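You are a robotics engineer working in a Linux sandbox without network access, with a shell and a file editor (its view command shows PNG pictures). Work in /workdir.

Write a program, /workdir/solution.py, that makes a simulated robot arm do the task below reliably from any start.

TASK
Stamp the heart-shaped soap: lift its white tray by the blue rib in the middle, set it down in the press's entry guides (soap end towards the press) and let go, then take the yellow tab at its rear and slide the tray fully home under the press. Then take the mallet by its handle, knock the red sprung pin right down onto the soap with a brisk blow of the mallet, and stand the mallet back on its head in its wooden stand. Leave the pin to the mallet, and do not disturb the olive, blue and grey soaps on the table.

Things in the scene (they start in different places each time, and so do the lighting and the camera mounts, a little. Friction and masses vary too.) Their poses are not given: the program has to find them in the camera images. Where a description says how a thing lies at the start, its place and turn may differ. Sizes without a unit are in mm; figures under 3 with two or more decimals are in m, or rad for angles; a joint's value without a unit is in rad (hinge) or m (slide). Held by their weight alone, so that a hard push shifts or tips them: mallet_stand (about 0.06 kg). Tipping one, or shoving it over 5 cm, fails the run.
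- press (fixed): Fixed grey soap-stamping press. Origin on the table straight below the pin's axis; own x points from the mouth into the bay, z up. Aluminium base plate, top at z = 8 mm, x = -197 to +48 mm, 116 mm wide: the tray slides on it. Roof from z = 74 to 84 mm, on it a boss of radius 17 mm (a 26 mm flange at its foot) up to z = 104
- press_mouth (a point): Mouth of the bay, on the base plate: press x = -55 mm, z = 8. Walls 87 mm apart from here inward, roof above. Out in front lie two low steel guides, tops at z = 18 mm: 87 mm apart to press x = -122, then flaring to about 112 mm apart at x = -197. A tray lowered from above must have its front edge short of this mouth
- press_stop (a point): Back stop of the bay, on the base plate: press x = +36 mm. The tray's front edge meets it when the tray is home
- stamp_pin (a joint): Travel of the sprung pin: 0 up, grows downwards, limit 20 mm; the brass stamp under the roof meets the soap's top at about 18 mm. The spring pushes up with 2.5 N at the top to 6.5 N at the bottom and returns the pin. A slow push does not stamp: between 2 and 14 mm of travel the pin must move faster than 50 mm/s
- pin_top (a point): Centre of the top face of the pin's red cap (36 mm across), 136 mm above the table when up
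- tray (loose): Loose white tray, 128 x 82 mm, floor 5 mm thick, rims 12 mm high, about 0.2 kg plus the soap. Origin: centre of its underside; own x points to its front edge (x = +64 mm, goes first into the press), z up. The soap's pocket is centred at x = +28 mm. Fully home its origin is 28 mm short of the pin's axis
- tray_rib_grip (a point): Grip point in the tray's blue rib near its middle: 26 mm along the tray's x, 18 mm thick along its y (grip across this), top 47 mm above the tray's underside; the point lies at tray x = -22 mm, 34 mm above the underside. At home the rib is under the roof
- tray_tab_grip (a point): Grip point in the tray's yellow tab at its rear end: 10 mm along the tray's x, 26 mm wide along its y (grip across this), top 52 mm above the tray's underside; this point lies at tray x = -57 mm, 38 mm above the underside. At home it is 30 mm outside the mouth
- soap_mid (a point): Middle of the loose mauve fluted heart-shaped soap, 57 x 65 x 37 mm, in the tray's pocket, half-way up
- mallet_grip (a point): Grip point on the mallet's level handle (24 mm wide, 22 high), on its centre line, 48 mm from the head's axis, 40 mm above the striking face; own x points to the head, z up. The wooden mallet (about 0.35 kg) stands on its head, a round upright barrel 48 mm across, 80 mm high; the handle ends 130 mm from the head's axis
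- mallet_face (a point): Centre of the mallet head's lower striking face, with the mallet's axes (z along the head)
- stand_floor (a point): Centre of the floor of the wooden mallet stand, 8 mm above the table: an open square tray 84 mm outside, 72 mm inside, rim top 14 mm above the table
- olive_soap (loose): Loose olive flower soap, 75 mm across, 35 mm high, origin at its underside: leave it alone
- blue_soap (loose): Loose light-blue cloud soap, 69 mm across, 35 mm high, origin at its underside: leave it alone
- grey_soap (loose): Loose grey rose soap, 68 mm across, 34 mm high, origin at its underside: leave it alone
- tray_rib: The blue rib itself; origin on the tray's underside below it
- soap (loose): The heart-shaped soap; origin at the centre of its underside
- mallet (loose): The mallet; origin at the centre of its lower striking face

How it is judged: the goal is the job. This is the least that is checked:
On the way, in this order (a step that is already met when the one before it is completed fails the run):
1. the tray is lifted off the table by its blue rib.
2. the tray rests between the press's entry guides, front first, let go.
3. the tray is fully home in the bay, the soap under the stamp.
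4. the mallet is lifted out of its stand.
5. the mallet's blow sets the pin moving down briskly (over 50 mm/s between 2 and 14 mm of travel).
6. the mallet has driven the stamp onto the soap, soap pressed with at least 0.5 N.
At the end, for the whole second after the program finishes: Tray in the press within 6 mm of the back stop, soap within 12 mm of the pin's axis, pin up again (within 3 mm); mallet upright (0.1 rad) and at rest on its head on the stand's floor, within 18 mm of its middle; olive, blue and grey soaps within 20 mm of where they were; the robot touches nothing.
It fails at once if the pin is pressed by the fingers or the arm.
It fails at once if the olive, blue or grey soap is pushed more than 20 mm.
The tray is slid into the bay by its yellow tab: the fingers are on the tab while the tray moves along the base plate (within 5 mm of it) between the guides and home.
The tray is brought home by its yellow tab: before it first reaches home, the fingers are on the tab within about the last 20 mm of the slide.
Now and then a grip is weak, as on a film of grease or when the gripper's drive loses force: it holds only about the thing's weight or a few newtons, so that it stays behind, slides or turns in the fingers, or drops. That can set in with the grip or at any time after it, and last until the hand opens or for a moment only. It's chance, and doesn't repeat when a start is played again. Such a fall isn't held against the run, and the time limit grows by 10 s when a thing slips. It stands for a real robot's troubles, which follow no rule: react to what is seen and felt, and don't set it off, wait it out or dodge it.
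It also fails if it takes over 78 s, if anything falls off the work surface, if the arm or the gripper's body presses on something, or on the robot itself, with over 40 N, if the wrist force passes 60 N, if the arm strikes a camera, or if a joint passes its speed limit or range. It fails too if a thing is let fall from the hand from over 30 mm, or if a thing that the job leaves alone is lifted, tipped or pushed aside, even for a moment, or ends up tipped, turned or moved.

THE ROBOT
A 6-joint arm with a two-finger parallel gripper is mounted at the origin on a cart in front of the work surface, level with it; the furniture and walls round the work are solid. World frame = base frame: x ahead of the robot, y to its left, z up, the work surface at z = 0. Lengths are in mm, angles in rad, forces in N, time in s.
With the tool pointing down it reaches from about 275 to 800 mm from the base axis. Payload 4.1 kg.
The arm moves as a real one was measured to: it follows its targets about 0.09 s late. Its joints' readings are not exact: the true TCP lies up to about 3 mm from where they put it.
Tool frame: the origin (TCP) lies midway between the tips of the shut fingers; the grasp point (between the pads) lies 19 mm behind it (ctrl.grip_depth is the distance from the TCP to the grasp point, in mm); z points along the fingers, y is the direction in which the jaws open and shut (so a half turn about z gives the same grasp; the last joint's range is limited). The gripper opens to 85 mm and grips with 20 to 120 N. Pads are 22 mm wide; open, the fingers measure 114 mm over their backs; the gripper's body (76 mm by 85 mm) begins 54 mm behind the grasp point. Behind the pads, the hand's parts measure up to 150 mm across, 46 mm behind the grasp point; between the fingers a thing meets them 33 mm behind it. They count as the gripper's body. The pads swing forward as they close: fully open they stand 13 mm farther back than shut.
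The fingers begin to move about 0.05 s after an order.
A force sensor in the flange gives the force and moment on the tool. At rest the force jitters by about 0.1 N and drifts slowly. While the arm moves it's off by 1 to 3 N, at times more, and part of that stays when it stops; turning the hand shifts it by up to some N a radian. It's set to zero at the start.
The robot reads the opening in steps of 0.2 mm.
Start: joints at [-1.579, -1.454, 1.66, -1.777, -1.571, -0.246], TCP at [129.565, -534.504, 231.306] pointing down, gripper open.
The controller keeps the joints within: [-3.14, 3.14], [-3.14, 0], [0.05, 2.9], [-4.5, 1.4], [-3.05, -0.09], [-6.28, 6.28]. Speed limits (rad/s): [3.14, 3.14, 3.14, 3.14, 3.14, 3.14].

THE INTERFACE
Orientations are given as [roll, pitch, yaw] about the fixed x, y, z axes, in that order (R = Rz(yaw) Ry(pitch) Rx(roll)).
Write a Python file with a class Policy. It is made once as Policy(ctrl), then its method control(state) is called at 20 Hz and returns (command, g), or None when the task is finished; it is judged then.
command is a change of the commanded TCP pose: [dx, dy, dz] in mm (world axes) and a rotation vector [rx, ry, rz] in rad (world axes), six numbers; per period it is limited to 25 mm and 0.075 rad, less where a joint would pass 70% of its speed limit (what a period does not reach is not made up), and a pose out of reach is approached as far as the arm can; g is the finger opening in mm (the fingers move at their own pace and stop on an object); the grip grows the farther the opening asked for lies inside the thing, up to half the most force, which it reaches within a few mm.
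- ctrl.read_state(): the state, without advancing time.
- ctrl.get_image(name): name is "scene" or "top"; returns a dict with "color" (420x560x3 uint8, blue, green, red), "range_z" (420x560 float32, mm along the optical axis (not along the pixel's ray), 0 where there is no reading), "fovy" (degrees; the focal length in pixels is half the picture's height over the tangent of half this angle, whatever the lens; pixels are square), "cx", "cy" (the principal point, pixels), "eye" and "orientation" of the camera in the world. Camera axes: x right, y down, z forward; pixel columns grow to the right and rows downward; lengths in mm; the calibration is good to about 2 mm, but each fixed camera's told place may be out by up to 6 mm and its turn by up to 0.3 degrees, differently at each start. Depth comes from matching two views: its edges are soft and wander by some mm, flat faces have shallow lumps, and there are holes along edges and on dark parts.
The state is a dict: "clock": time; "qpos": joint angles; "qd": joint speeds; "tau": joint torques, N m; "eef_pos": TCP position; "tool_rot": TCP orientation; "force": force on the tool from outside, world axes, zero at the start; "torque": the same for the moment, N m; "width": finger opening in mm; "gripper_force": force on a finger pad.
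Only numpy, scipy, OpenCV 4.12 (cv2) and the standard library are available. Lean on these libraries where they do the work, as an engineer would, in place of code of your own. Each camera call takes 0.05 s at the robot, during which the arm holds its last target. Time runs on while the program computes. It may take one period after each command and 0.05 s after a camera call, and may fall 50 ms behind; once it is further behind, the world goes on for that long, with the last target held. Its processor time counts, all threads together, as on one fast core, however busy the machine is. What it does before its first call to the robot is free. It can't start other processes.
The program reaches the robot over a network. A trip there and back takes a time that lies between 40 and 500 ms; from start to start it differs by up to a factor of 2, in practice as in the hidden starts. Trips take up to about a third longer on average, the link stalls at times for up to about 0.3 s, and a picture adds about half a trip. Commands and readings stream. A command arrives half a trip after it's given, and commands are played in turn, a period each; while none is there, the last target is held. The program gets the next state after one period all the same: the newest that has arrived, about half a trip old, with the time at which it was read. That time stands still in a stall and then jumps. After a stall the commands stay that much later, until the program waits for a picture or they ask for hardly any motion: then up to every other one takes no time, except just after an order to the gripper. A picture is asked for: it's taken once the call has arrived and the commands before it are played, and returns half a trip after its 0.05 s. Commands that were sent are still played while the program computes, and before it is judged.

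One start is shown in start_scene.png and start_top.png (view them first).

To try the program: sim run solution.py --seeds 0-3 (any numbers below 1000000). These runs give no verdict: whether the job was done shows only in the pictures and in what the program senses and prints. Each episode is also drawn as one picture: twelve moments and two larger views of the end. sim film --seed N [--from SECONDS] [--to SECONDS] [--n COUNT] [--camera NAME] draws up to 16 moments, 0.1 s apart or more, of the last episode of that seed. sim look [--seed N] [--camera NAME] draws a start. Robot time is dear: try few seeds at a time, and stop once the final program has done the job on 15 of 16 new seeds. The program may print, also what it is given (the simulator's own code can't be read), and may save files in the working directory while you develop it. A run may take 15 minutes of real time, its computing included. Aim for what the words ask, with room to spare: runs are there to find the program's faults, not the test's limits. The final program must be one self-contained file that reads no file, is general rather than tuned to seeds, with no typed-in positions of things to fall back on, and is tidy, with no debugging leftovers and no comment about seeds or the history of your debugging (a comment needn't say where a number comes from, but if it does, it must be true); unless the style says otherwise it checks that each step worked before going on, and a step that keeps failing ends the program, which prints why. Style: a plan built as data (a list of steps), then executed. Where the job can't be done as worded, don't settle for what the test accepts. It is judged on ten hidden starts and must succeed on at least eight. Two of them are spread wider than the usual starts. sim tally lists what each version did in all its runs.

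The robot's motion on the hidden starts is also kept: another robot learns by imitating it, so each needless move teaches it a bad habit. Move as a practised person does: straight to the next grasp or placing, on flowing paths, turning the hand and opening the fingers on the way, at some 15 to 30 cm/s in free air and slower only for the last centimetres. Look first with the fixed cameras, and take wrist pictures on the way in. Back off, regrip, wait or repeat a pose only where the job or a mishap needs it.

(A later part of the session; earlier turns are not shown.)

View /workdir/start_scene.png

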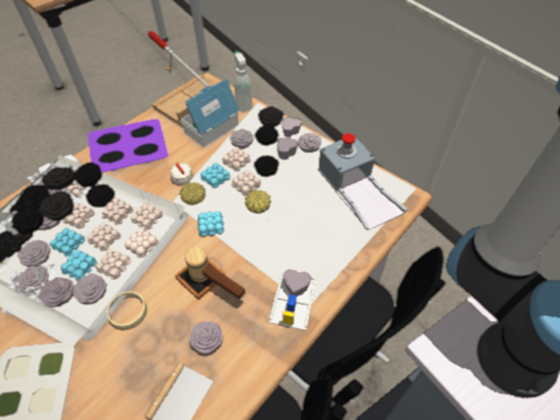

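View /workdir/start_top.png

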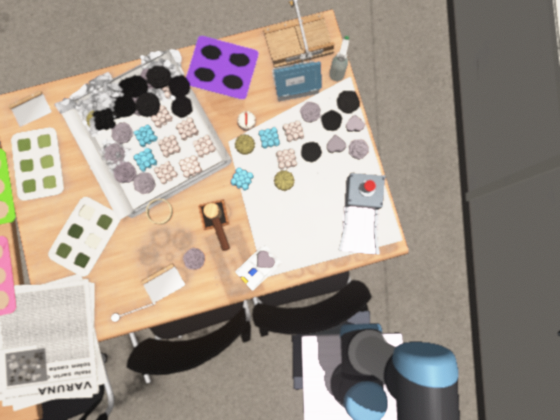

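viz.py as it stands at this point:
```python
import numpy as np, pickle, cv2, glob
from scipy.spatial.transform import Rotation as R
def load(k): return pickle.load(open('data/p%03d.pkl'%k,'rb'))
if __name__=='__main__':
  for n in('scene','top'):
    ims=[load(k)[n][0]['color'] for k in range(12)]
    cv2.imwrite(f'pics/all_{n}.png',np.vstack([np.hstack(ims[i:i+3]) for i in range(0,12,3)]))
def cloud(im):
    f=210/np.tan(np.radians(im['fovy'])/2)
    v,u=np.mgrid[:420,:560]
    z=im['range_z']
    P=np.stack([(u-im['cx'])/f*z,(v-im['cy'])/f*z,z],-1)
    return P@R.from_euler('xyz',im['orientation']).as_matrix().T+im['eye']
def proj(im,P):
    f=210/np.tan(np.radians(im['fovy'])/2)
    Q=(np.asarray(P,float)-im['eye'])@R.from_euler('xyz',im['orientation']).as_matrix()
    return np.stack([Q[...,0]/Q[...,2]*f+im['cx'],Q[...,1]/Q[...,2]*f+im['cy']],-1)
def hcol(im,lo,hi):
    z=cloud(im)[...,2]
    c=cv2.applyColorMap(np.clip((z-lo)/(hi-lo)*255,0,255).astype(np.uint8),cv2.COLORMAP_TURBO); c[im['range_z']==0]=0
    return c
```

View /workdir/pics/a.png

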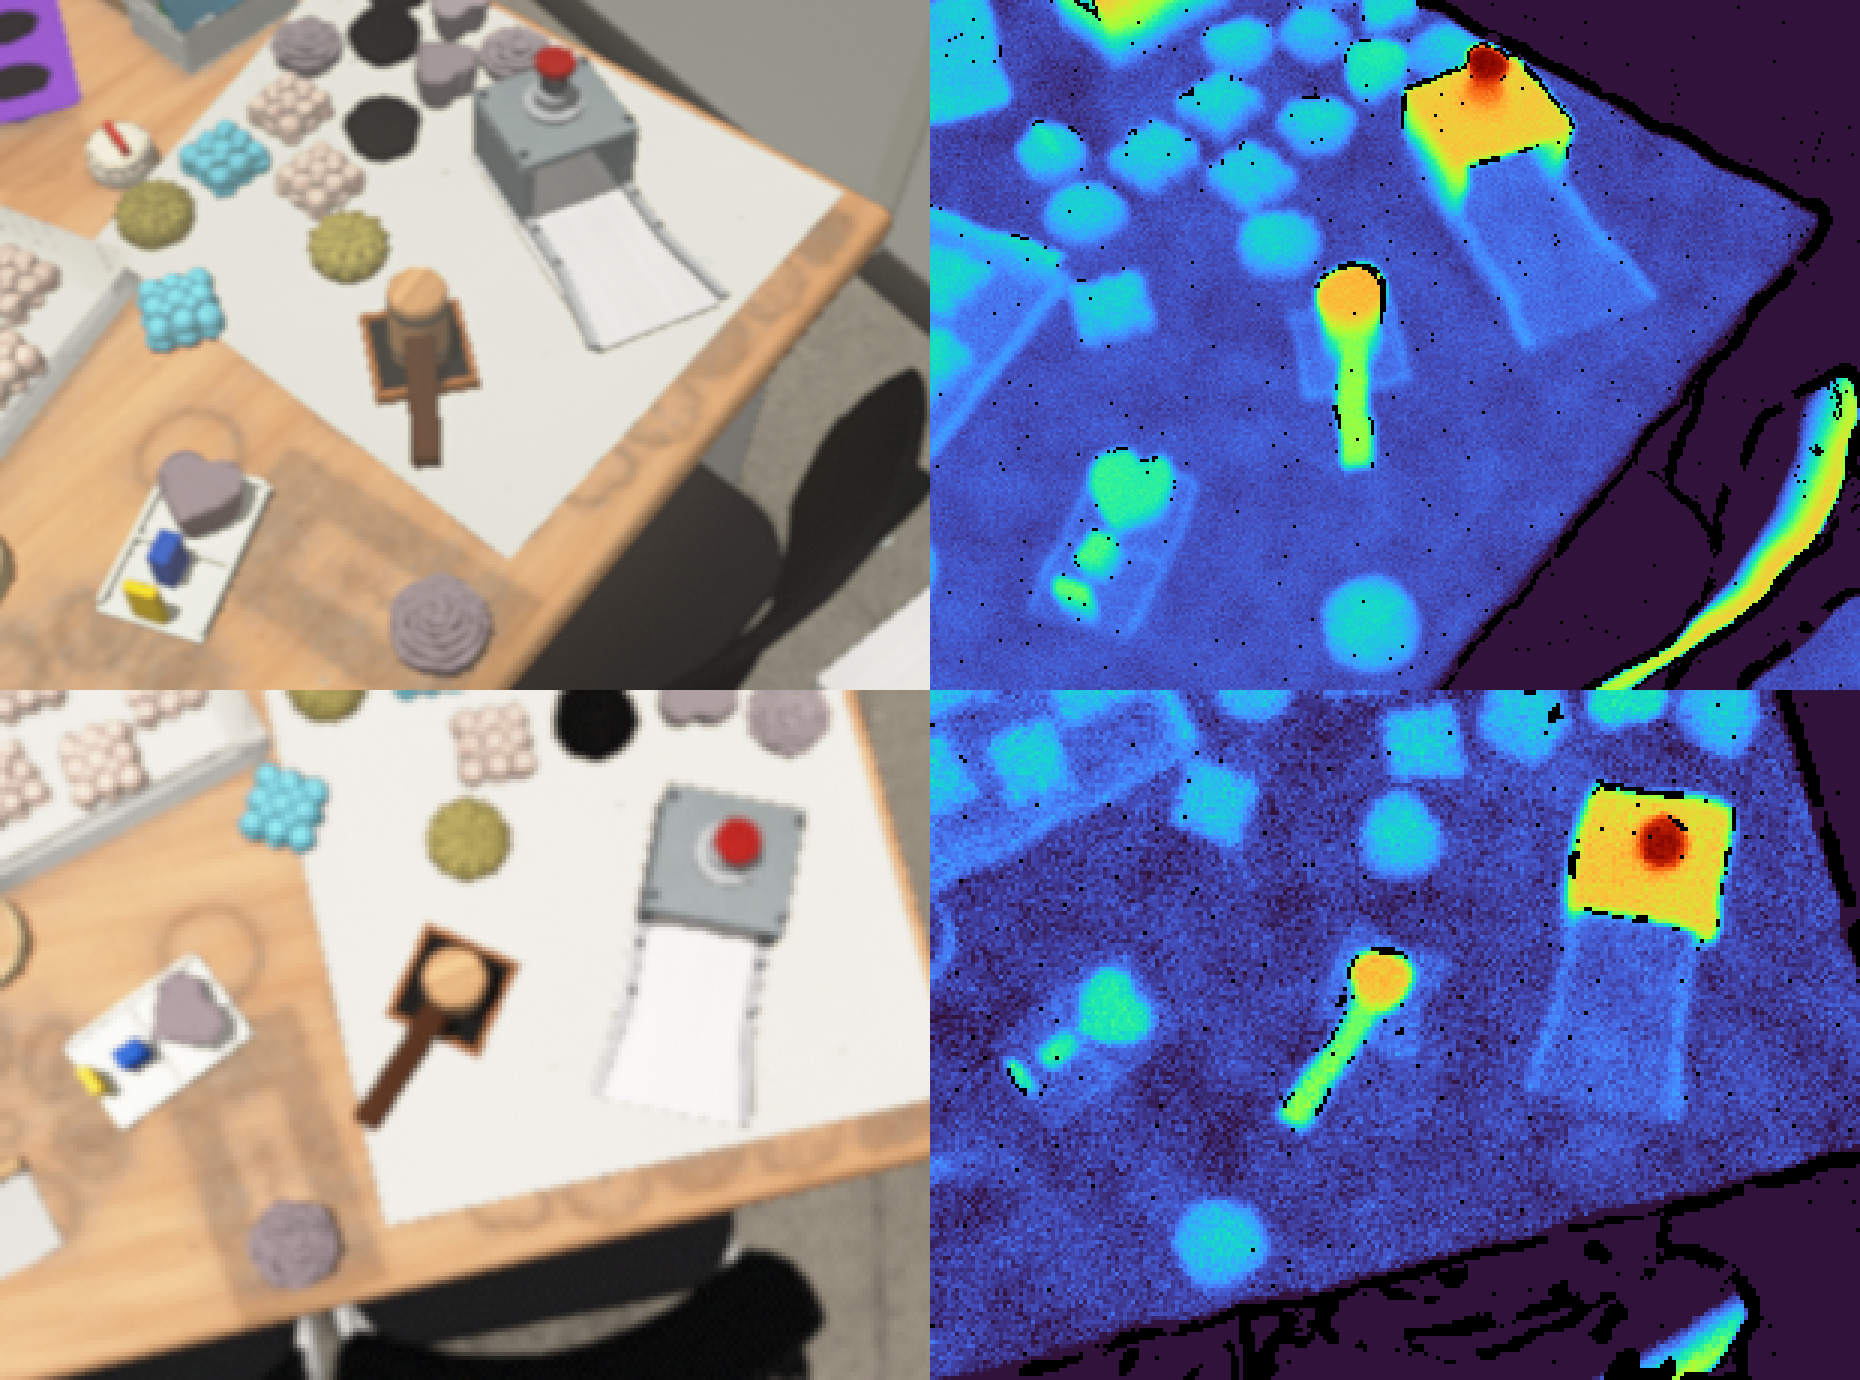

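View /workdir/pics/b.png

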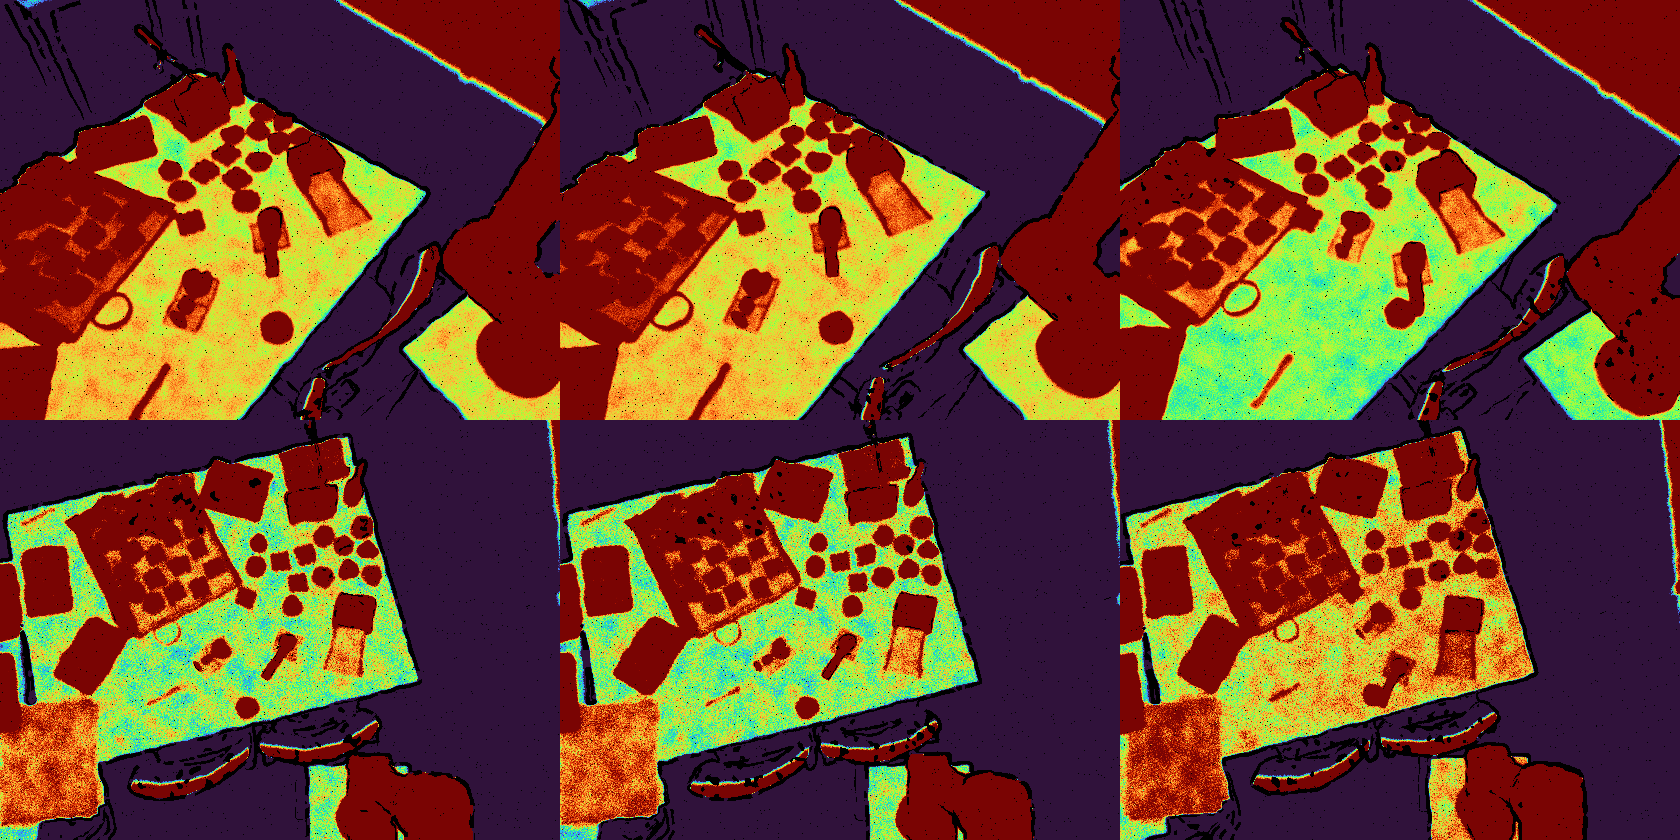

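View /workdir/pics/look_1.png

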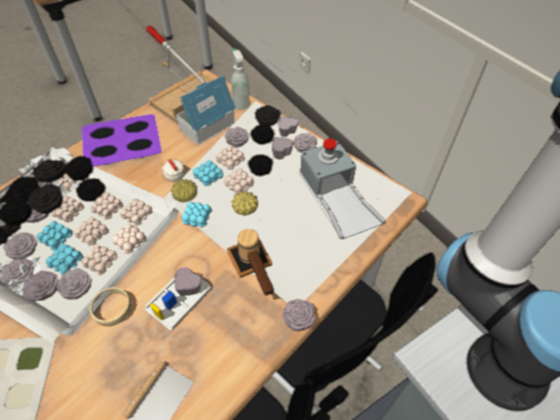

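```bash
cd /workdir; cat > v2.py <<'E'
from viz import *
from scipy import ndimage
class V:
    def __init__(s,im):
        s.im=im; s.f=210/np.tan(np.radians(im['fovy'])/2); s.R=R.from_euler('xyz',im['orientation']).as_matrix(); s.eye=np.array(im['eye'],float)
        P=cloud(im)[::2,::2][im['range_z'][::2,::2]>0]
        P=P[(np.abs(P[:,2])<16)&(np.hypot(P[:,0],P[:,1])<1100)]
        A=np.c_[P[:,:2],np.ones(len(P))]
        h,e=np.histogram(P[:,2],32); c=np.array([0,0,e[h.argmax()]+.5])
        for t in(6,5,4,4,4):
            m=np.abs(P[:,2]-A@c)<t; c=np.linalg.lstsq(A[m],P[m,2],rcond=None)[0]
        n=np.array([-c[0],-c[1],1]);n/=np.linalg.norm(n)
        Q=R.from_rotvec(np.cross(n,[0,0,1])).as_matrix()
        s.dz=(s.eye-[0,0,c[2]])@n-s.eye[2]; s.tilt=np.degrees(c[:2])
        s.R=Q@s.R; s.eye[2]+=s.dz
        s.im=dict(im,eye=s.eye,orientation=R.from_matrix(s.R).as_euler('xyz'))
        s.P=cloud(s.im); s.P[im['range_z']==0]=np.nan
        s.c=im['color'].astype(np.float32)
    def at(s,uv,z):
        d=s.R@np.array([(uv[0]-s.im['cx'])/s.f,(uv[1]-s.im['cy'])/s.f,1]); return s.eye+d*(z-s.eye[2])/d[2]
    def press(s):
        b,g,r=s.c.transpose(2,0,1); z=s.P[...,2]
        red=(r-np.maximum(b,g))/(r+10)
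        m=(red>.45)&(z>115)&(z<150)&(np.hypot(s.P[...,0],s.P[...,1])<850)
        l,n=ndimage.label(m); k=np.argmax(np.bincount(l.ravel())[1:])+1
        mm=ndimage.binary_dilation(l==k,iterations=3)
        w=np.clip((r-np.maximum(b,g))/np.median((r-np.maximum(b,g))[l==k]),0,1)*mm; w=np.clip((w-.25)*2,0,1)
        v,u=ndimage.center_of_mass(w); p=s.at((u,v),132)
        rr=np.hypot(*(s.P[...,:2]-p[:2]).transpose(2,0,1))
        roof=s.P[(rr<95)&(np.abs(z-84)<5)][:,:2]
        rect=cv2.minAreaRect(roof.astype(np.float32))
        a=(rect[2]+45)%90-45
        return p,np.radians(a),rect,np.median(z[ndimage.binary_erosion(l==k)])
if __name__=='__main__':
  np.set_printoptions(precision=2,suppress=True,linewidth=200)
  for k in range(14):
    d=load(k); vs=[V(d[n][0]) for n in('scene','top')]
    ps=[v.press() for v in vs]
    print(k,[(round(float(v.dz),1),v.tilt) for v in vs],ps[1][0],ps[0][0]-ps[1][0],np.degrees([p[1] for p in ps]),np.array(ps[0][2][1]),np.array([p[3] for p in ps]))
  rows=[]
  for k in(0,1,4,11):
    d=load(k);row=[]
    for n in('scene','top'):
        v=V(d[n][0]);p,a,_,_=v.press()
        for z in(18,84):
          gx,gy=np.meshgrid(np.arange(-220,70,.5)[::-1],np.arange(-90,90,.5)[::-1],indexing='ij')
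          W=np.stack([p[0]+gx*np.cos(a)-gy*np.sin(a),p[1]+gx*np.sin(a)+gy*np.cos(a),0*gx+z],-1)
          uv=proj(v.im,W).astype(np.float32)
          row.append(cv2.remap(v.im['color'],uv[...,0],uv[...,1],cv2.INTER_CUBIC))
    rows.append(np.hstack(row))
  cv2.imwrite('pics/a.png',np.vstack(rows[:3]))
E
python3 v2.py
```

View /workdir/pics/a.png

```text
0 [(5.0, array([0.12, 0.16])), (5.8, array([0.02, 0.21]))] [638.05  53.24 132.  ] [ 6.67 -4.54  0.  ] [ 6.42 10.28] [ 99.19 113.45] [132.71 132.16]
1 [(-4.9, array([-0.1 ,  0.22])), (0.5, array([0.06, 0.05]))] [624.13  13.56 132.  ] [-7.94 -0.65  0.  ] [-13.14  -8.44] [107.82 100.49] [134.7  133.81]
2 [(3.0, array([ 0.22, -0.18])), (-5.3, array([-0.04, -0.06]))] [595.77  42.98 132.  ] [-1.1   6.37  0.  ] [-5.95 -1.09] [111.07  99.86] [134.95 134.61]
3 [(4.0, array([0.12, 0.28])), (-1.2, array([0.15, 0.1 ]))] [614.81 -15.33 132.  ] [-4.69  3.83  0.  ] [ -9.69 -10.93] [111.84 102.65] [133.22 133.13]
4 [(-0.6, array([-0.04, -0.15])), (6.0, array([-0.03,  0.09]))] [547.89 110.18 132.  ] [ 3.97  4.85 -0.  ] [-5.12 -5.66] [110.82 101.67] [133.78 133.61]
5 [(-0.6, array([-0.07, -0.08])), (5.3, array([-0.1 ,  0.07]))] [630.13 -20.86 132.  ] [5.17 0.51 0.  ] [-4.25 -8.02] [108.59 104.16] [133.14 133.2 ]
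6 [(-4.9, array([0.12, 0.  ])), (-3.3, array([-0.02,  0.08]))] [626.67 -30.63 132.  ] [0.47 7.25 0.  ] [-3.31 -1.22] [104.48 101.67] [134.29 137.28]
7 [(2.4, array([0.02, 0.03])), (1.0, array([0.25, 0.16]))] [594.51 -50.1  132.  ] [-0.67  2.72  0.  ] [-4.7  -9.11] [103.98 118.49] [135.37 134.76]
8 [(2.5, array([0.18, 0.18])), (-1.5, array([0.17, 0.09]))] [572.97  52.09 132.  ] [-6.86 -0.35  0.  ] [4.36 6.64] [ 97.77 113.24] [135.02 133.02]
9 [(1.2, array([ 0.28, -0.15])), (-3.4, array([-0.01,  0.12]))] [614.86 -14.57 132.  ] [3.47 4.92 0.  ] [5.47 7.22] [ 98.24 109.23] [134.12 134.22]
10 [(-4.6, array([0.11, 0.14])), (6.9, array([0.03, 0.25]))] [612.26 -17.37 132.  ] [-4.39  6.35  0.  ] [2.01 1.95] [100.63 108.57] [133.67 134.4 ]
11 [(-2.3, array([-0.08, -0.1 ])), (1.8, array([-0.16, -0.03]))] [626.76 -32.44 132.  ] [-1.62  4.3  -0.  ] [-13.13  -8.7 ] [105.6   99.85] [133.11 135.4 ]
12 [(3.6, array([ 0.23, -0.15])), (-3.5, array([0.16, 0.18]))] [598.8  -52.44 132.  ] [ 3.31 -1.58  0.  ] [-10.7   -5.99] [109.27  99.38] [135.87 133.7 ]
13 [(-2.6, array([ 0.17, -0.03])), (1.1, array([0.24, 0.07]))] [607.96 -33.98 132.  ] [-4.93  2.09  0.  ] [ 9.77 11.27] [102.6  116.61] [134.48 136.32]
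```

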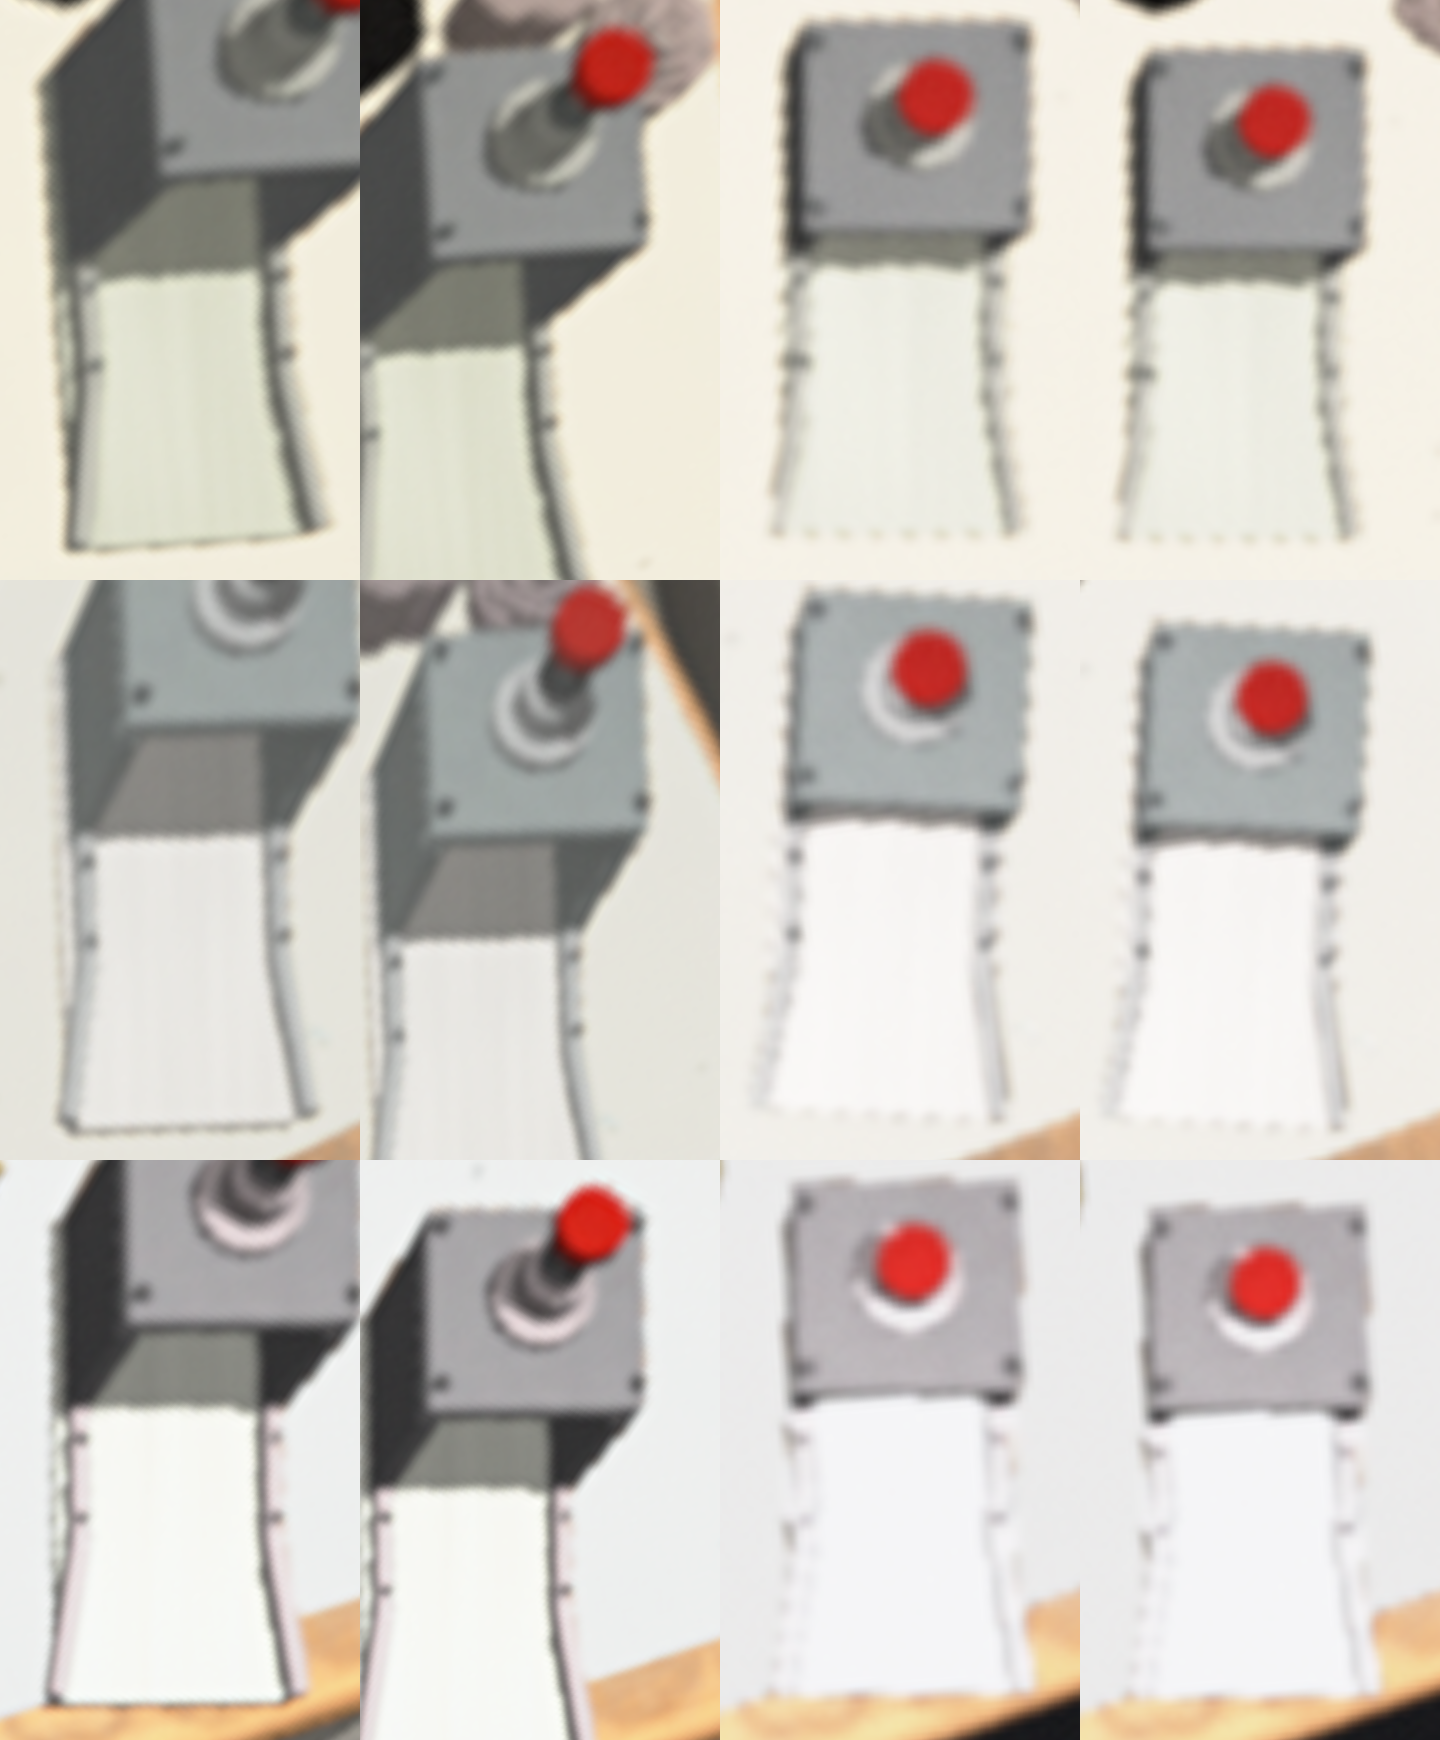

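```bash
cd /workdir; cat > per.py <<'E'
import cv2
import numpy as np
from scipy import ndimage, optimize
from scipy.spatial.transform import Rotation


class StepFailed(Exception):
    """A step did not have the effect it was meant to have."""


def wrap(angle, period=2 * np.pi):
    return (angle + period / 2) % period - period / 2


def heading(yaw):
    return np.array([np.cos(yaw), np.sin(yaw), 0.0])


def rot_z(yaw):
    c, s = np.cos(yaw), np.sin(yaw)
    return np.array([[c, -s, 0.0], [s, c, 0.0], [0.0, 0.0, 1.0]])


def to_world(pose, points):
    return np.asarray(points, float) @ rot_z(pose[3]).T + pose[:3]


def to_local(pose, points):
    return (np.asarray(points, float) - pose[:3]) @ rot_z(pose[3])


def box(x0, x1, half_width, z0, z1):
    return np.array([[x0, -half_width], [x1, -half_width], [x1, half_width], [x0, half_width]], float), z0, z1


def barrel(radius, z0, z1):
    a = np.linspace(0, 2 * np.pi, 16, endpoint=False)
    return radius * 1.01 * np.c_[np.cos(a), np.sin(a)], z0, z1


def guide(x0, y0, x1, y1, side, t=6.0):
    outline = np.array([[x0, y0], [x1, y1], [x1, y1 + t], [x0, y0 + t]], float) * [1, side]
    return outline[::side], 8, 18


def press_shape(t=6.0, w=53.5, xf=-55, xb=48, cap=128):
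  return [box(xf, xb, w, 74, 84), barrel(18, cap, 136), box(-197, 48, 58, 0, 8)] + [
    part for side in (1, -1) for part in (guide(-197, 56, -122, 43.5, side, t), guide(-122, 43.5, -55, 43.5, side, t))]
PRESS_SHAPE = press_shape()
TAB = box(-62, -52, 13, 5, 52)
RIB = box(-35, -9, 9, 5, 47)
TRAY_SHAPE = [TAB, RIB, box(-64, 64, 41, 0, 12)]
MALLET_SHAPE = [barrel(24, 0, 80), box(-130, -24, 12, 29, 51)]
STAND_SHAPE = [box(-42, 42, 42, 0, 14)]


class View:
    def __init__(self, image, mount=None):
        self.focal = image["color"].shape[0] / 2 / np.tan(np.radians(image["fovy"]) / 2)
        self.centre = np.array([image["cx"], image["cy"]])
        self.depth = np.where(image["range_z"] > 0, image["range_z"], np.nan).astype(np.float32)
        self.color = image["color"].astype(np.float32)
        v, u = np.indices(self.depth.shape, dtype=np.float32)
        rays = np.dstack([(u - image["cx"]) / self.focal, (v - image["cy"]) / self.focal, np.ones_like(u)])
        local = (rays * self.depth[..., None]).astype(np.float32)
        if mount is None:
            mount = self._level(local, Rotation.from_euler("xyz", image["orientation"]).as_matrix(), np.array(image["eye"], float))
        self.rot, self.eye = mount
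        self.points = cv2.transform(local, np.c_[self.rot, self.eye])
        self.gradient = np.stack([cv2.Scharr(self.color, -1, 1, 0), cv2.Scharr(self.color, -1, 0, 1)]) / 32

    @staticmethod
    def _level(local, rot, eye):
        p = local[::3, ::3].reshape(-1, 3) @ rot.T + eye
        p = p[(np.abs(p[:, 2]) < 16) & (np.hypot(p[:, 0], p[:, 1]) < 1100)]
        design = np.c_[p[:, :2], np.ones(len(p))]
        counts, edges = np.histogram(p[:, 2], 32)
        plane = np.array([0, 0, edges[counts.argmax()] + 0.5])
        for band in (6, 5, 4, 4, 4):
            near = np.abs(p[:, 2] - design @ plane) < band
            plane = np.linalg.lstsq(design[near], p[near, 2], rcond=None)[0]
        normal = np.array([-plane[0], -plane[1], 1.0])
        normal /= np.linalg.norm(normal)
        turn = Rotation.from_rotvec(np.cross(normal, [0, 0, 1])).as_matrix()
        return turn @ rot, np.array([eye[0], eye[1], (eye - [0, 0, plane[2]]) @ normal])

    def project(self, points):
        q = (points - self.eye) @ self.rot
        return q[..., :2] / q[..., 2:] * self.focal + self.centre

    def sample(self, array, pixels):
        pixels = pixels.astype(np.float32).reshape(-1, pixels.shape[-2], 2)
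        return cv2.remap(array, pixels, None, cv2.INTER_LINEAR, borderMode=cv2.BORDER_REPLICATE)

    def unoccluded(self, points, margin=20):
        range_z = (points - self.eye) @ self.rot[:, 2]
        return ~(self.sample(self.depth, self.project(points))[0] < range_z - margin)

    def blobs(self, mask, least):
        count, labels, stats, _ = cv2.connectedComponentsWithStats(mask.astype(np.uint8))
        order = np.argsort(-stats[1:, cv2.CC_STAT_AREA]) + 1
        return [self.points[labels == k] for k in order[:8] if stats[k, cv2.CC_STAT_AREA] >= least]

    def within_reach(self, z0, z1):
        x, y, z = cv2.split(self.points)
        radius = cv2.magnitude(x, y)
        return (z > z0) & (z < z1) & (radius > 220) & (radius < 860)


def shape_edges(shape, eye, spacing=4.0):
    """Points on the edges of upright prisms that an eye (in the shape's frame) can see, with their directions."""
    points, along = [], []
    for outline, z0, z1 in shape:
        ends = np.roll(outline, -1, axis=0)
        facing = [(eye[:2] - a) @ [b[1] - a[1], a[0] - b[0]] > 0 for a, b in zip(outline, ends)]
        for k, (a, b) in enumerate(zip(outline, ends)):
            lines = [(np.r_[a, z1], np.r_[b, z1])]
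            if facing[k]:
                lines.append((np.r_[a, z0], np.r_[b, z0]))
            if facing[k] != facing[k - 1]:
                lines.append((np.r_[a, z0], np.r_[a, z1]))
            for p, q in lines:
                length = np.linalg.norm(q - p)
                n = max(1, round(length / spacing))
                points.append(p + np.outer((np.arange(n) + 0.5) / n, q - p))
                along.append(np.tile((q - p) / length, (n, 1)))
    points, along = np.vstack(points), np.vstack(along)
    sight = (eye - points) / np.linalg.norm(eye - points, axis=1, keepdims=True)
    seen = np.ones(len(points), bool)
    for outline, z0, z1 in shape:
        side = np.roll(outline, -1, axis=0) - outline
        normals = np.c_[side[:, 1], -side[:, 0], 0 * side[:, 0]] / np.linalg.norm(side, axis=1, keepdims=True)
        offsets = np.r_[np.sum(normals[:, :2] * outline, axis=1), z1, -z0] - 0.2
        normals = np.vstack([normals, [0, 0, 1], [0, 0, -1]])
        rate = sight @ normals.T
        reach = (offsets - points @ normals.T) / np.where(np.abs(rate) < 1e-9, 1e-9, rate)
        enter = np.where(rate < 0, reach, 0).max(axis=1)
        leave = np.where(rate >= 0, reach, np.inf).min(axis=1)
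        seen &= enter >= leave
    return points[seen], along[seen]


def fit_shape(view, shape, pose, shift=4.0, turn=0.08, pivot=(0, 0, 0)):
    """The pose near a guess at which the shape's edges lie on the picture's colour edges, and their mean contrast."""
    points, along = shape_edges(shape, to_local(pose, view.eye))
    world = to_world(pose, points)
    clear = view.unoccluded(world)
    if clear.sum() < 10:
        return pose, 0.0
    world, along = world[clear], along[clear] @ rot_z(pose[3]).T
    tangent = view.project(world + along) - view.project(world)
    tangent = (tangent / np.linalg.norm(tangent, axis=1, keepdims=True)).astype(np.float32)
    centre = to_world(pose, pivot)
    arm = world - centre
    across = np.c_[-arm[:, 1], arm[:, 0], np.zeros(len(arm))]
    lever = np.sqrt(np.mean(across ** 2) * 3)
    pixels = view.project(world)
    moves = np.stack([view.project(world + d) - pixels for d in ([1, 0, 0], [0, 1, 0], across / lever)])

    def contrast(offsets):
        at = pixels + np.tensordot(np.atleast_2d(offsets), moves, 1)
        g = view.sample(view.gradient[0], at) * tangent[:, 1:] - view.sample(view.gradient[1], at) * tangent[:, :1]
        return np.mean((np.einsum("ijk,ijk->ij", g, g) + 9) ** 0.25, axis=1)

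    axes = [np.linspace(-r, r, 2 * int(r / 2) + 1) for r in (shift, shift, turn * lever)]
    grid = np.stack(np.meshgrid(*axes), -1).reshape(-1, 3)
    start = grid[contrast(grid).argmax()]
    best = optimize.minimize(lambda x: -contrast(x)[0], start, method="Nelder-Mead",
                             options=dict(initial_simplex=np.vstack([start, start + np.eye(3)]), xatol=0.05, fatol=1e-3))
    dx, dy, arc = best.x
    origin = centre + [dx, dy, 0] + rot_z(arc / lever) @ (pose[:3] - centre)
    return np.r_[origin, pose[3] + arc / lever], -best.fun


def find_press(view):
    b, g, r = cv2.split(view.color)
    x, y, z = cv2.split(view.points)
    for cap in view.blobs((r > 1.6 * np.maximum(b, g) + 10) & view.within_reach(115, 150), 20):
        axis = np.r_[np.median(cap[:, :2], axis=0), 0]
        near = view.points[np.hypot(x - axis[0], y - axis[1]) < 210] - axis
        radius = np.hypot(near[:, 0], near[:, 1])
        ring = near[(radius > 30) & (radius < 45), 2]
        if np.mean(np.abs(ring - 84) < 8) < 0.4:
            continue
        low = near[(radius > 80) & (near[:, 2] < 25)][::2]
        def plate_score(yaw):
            p = low @ rot_z(yaw)
            length = (p[:, 0] > -197) & (p[:, 0] < -80)
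            on = length & (np.abs(p[:, 1]) < 58)
            return np.sum(np.where(np.abs(p[on, 2] - 10) < 6, 1, -1))
        yaw = max(np.arange(-np.pi, np.pi, 0.04), key=plate_score)
        pose, _ = fit_shape(view, PRESS_SHAPE, np.r_[axis, yaw], 4, 0.12)
        return fit_shape(view, PRESS_SHAPE, pose, 2, 0.02)
    return None


def find_tray(view):
    b, g, r = cv2.split(view.color)
    band = view.within_reach(15, 75)
    ribs = view.blobs((b > 1.35 * g + 5) & (g > 1.1 * r) & band, 8)
    tabs = view.blobs((g > 1.8 * b + 10) & (g > 0.72 * r) & (r > g) & band, 5)
    for rib in ribs:
        for tab in tabs:
            rib_xy, tab_xy = np.median(rib[:, :2], axis=0), np.median(tab[:, :2], axis=0)
            gap = rib_xy - tab_xy
            if 22 < np.linalg.norm(gap) < 48:
                yaw = np.arctan2(gap[1], gap[0])
                pose = np.r_[np.r_[(rib_xy + tab_xy) / 2, 0] + 39.5 * heading(yaw), yaw]
                pose, _ = fit_shape(view, TRAY_SHAPE, pose, 6, 0.25, pivot=(-40, 0, 0))
                return fit_shape(view, TRAY_SHAPE, pose, 2, 0.04)
    return None


def find_mallet(view):
    b, g, r = cv2.split(view.color)
    x, y, z = cv2.split(view.points)
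    wooden = (r > 1.25 * b) & (r > g) & (g > 0.9 * b)
    for top in view.blobs(wooden & view.within_reach(78, 98), 60):
        axis = np.median(top[:, :2], axis=0)
        if not 14 < np.percentile(np.linalg.norm(top[:, :2] - axis, axis=1), 90) < 32:
            continue
        radius = np.hypot(x - axis[0], y - axis[1])
        handle = view.points[wooden & (radius > 45) & (radius < 135) & (np.abs(z - 56) < 10)][:, :2] - axis
        if len(handle) < 40:
            continue
        back = np.median(handle, axis=0)
        pose = np.r_[axis, 8, np.arctan2(-back[1], -back[0])]
        pose, _ = fit_shape(view, MALLET_SHAPE, pose, 4, 0.1)
        return fit_shape(view, MALLET_SHAPE, pose, 2, 0.02)
    return None
E
cat > v3.py <<'E'
from per import *
from viz import load
import time,sys
np.set_printoptions(precision=1,suppress=True,linewidth=220)
def overlay(v,shape,pose,S=5,half=55,c=None):
    pts,_=shape_edges(shape,to_local(pose,v.eye),3); uv=v.project(to_world(pose,pts)); c=(uv.min(0)+uv.max(0))/2
    M=np.array([[S,0,S*(half-c[0])],[0,S,S*(half-c[1])]])
    im=cv2.warpAffine(v.color,M,(2*half*S,2*half*S),flags=cv2.INTER_CUBIC).clip(0,255).astype(np.uint8)
    for p in uv@M[:,:2].T+M[:,2]: cv2.circle(im,tuple(np.round(p).astype(int)),1,(0,255,0),-1)
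    return im
if __name__=='__main__':
  rows=[];D=[]
  for k in range(14):
    d=load(k);t=time.process_time(); vs=[View(d[n][0]) for n in('scene','top')]
    out=[];row=[];dd=[]
    res=[[f(v) for v in vs] for f in (find_press,find_tray,find_mallet)]
    t=time.process_time()-t
    for r,sh in zip(res,(PRESS_SHAPE,TRAY_SHAPE,MALLET_SHAPE)):
        if None in r: out.append(str(r)); continue
        e=(r[0][0]-r[1][0])*[1,1,1,57.3]; dd.append(e[[0,1,3]])
        out.append(f"{(r[0][0]*[1,1,1,57.3])[[0,1,3]]} d{e[[0,1,3]]} {r[0][1]:.1f} {r[1][1]:.1f}")
        row.append(np.vstack([overlay(v,sh,x[0],*( (5,60) if sh is PRESS_SHAPE else (10,30)) if v is vs[1] else ((5,60) if sh is PRESS_SHAPE else (6,50))) for v,x in zip(vs,r)]))
    print(k,'%.2f'%t,' | '.join(out)); rows.append(row)
  cv2.imwrite('pics/a.png',np.hstack(rows[1]))
E
OMP_NUM_THREADS=1 python3 v3.py
```

View /workdir/pics/a.png

```text
0 0.66 [643.   48.6   9.9] d[ 4.9 -4.2  0.6] 6.0 5.5 | [ 414.9  302.1 -152.8] d[ 5.  -3.6  0.9] 6.1 4.7 | [544.3 203.7  -1.6] d[ 5.1 -5.  -2.4] 6.2 8.5
1 0.76 [616.   12.6 -11.1] d[-3.  -0.4 -1.5] 4.8 4.5 | [479.1 455.7 -51.9] d[-7.2 -2.4  1.2] 6.1 6.7 | [515.5 223.4 -32.3] d[-12.2   0.2  -0.3] 5.1 8.2
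2 0.56 [595.1  48.6  -6.7] d[ 2.8  5.6 -0.3] 5.7 5.0 | [579.9 331.6 -47.3] d[-0.9  5.6 -1. ] 5.6 5.0 | [431.  249.6 -28.5] d[-2.8  7.  -0.7] 5.6 8.3
3 0.50 [610.4 -12.8  -9.4] d[-5.4  4.2 -0.5] 4.8 5.1 | [497.9 479.9 -70.9] d[-7.2  3.  -0.7] 6.4 6.4 | [505.7 292.2 -11.4] d[-6.5  2.3 -1.3] 5.9 8.0
4 0.52 [552.2 115.5  -4.8] d[5.8 2.8 0.5] 6.2 4.8 | [378.8 294.2 -24.1] d[3.1 4.1 0.3] 6.4 4.8 | [565.2 374.5 -23.3] d[ 0.1  5.8 -0.4] 5.1 7.5
5 0.44 [634.3 -18.7  -6.3] d[2.1 2.9 1.6] 5.4 4.4 | [ 431.4  266.6 -150.8] d[ 3.  -0.   4.5] 5.4 4.4 | [524.8 429.6  -9.5] d[-1.5 -1.6 -4. ] 4.9 6.9
6 0.39 [627.  -22.5  -3.1] d[-0.3 10.6  0.7] 5.3 4.4 | [453.1 326.  -19.4] d[ 2.   8.4 -0.2] 5.9 4.8 | [399.2 477.5  37.2] d[ 1.8  9.7 -0.4] 4.8 6.8
7 0.40 [591.8 -46.1  -6.7] d[-3.6  5.3  0.3] 5.9 5.6 | [441.8 369.2 148.9] d[0.  4.6 0.7] 6.5 6.1 | [385.1 251.5 -19. ] d[-3.2  6.2 -0.1] 4.8 7.6
8 0.44 [566.8  51.5   6.4] d[-7.  -0.6  0.8] 6.1 5.2 | [427.6 242.7  58.9] d[-5.1 -0.   0.5] 6.2 4.2 | [548.4 364.3 -36.2] d[-7.   0.4 -0.2] 5.1 6.7
9 0.43 [617.1  -8.7   5.9] d[6.  6.9 0.3] 5.2 4.7 | [400.6 355.6  90.2] d[1.7 7.5 0.1] 6.2 5.9 | [610.4 322.4 -18.3] d[-3.7  6.2 -2.8] 5.2 7.3
10 0.31 [607.8 -10.2   2.9] d[-3.4  7.9  0.1] 5.5 5.7 | [543.8 309.7  -2.7] d[-2.4  3.5 -1.9] 5.4 4.7 | [410.6 458.5   0.1] d[-1.8  5.3 -0.7] 5.0 7.0
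11 0.45 [625.2 -28.9  -9.1] d[2.2 4.1 0.4] 4.3 4.9 | [ 424.5  193.9 -164. ] d[5.6 5.8 1.1] 5.1 4.9 | [613.8 353.4 -10.3] d[-7.1  3.3 -0.1] 5.0 6.9
12 0.44 [602.  -52.8  -5.8] d[4.  0.8 1.7] 5.9 4.8 | [552.7 379.4  90.6] d[ 2.8  1.2 -0.2] 6.7 5.8 | [482.9 209.2  -5.9] d[ 1.1 -1.6 -2. ] 5.8 8.5
13 0.37 [604.2 -31.2   9.7] d[-4.   4.8  0. ] 6.0 5.2 | [377.2 216.7 119. ] d[-4.3  2.4 -1.7] 5.8 5.1 | [564.2 426.7   5.3] d[-5.7  1.8 -1.8] 4.5 6.4
```

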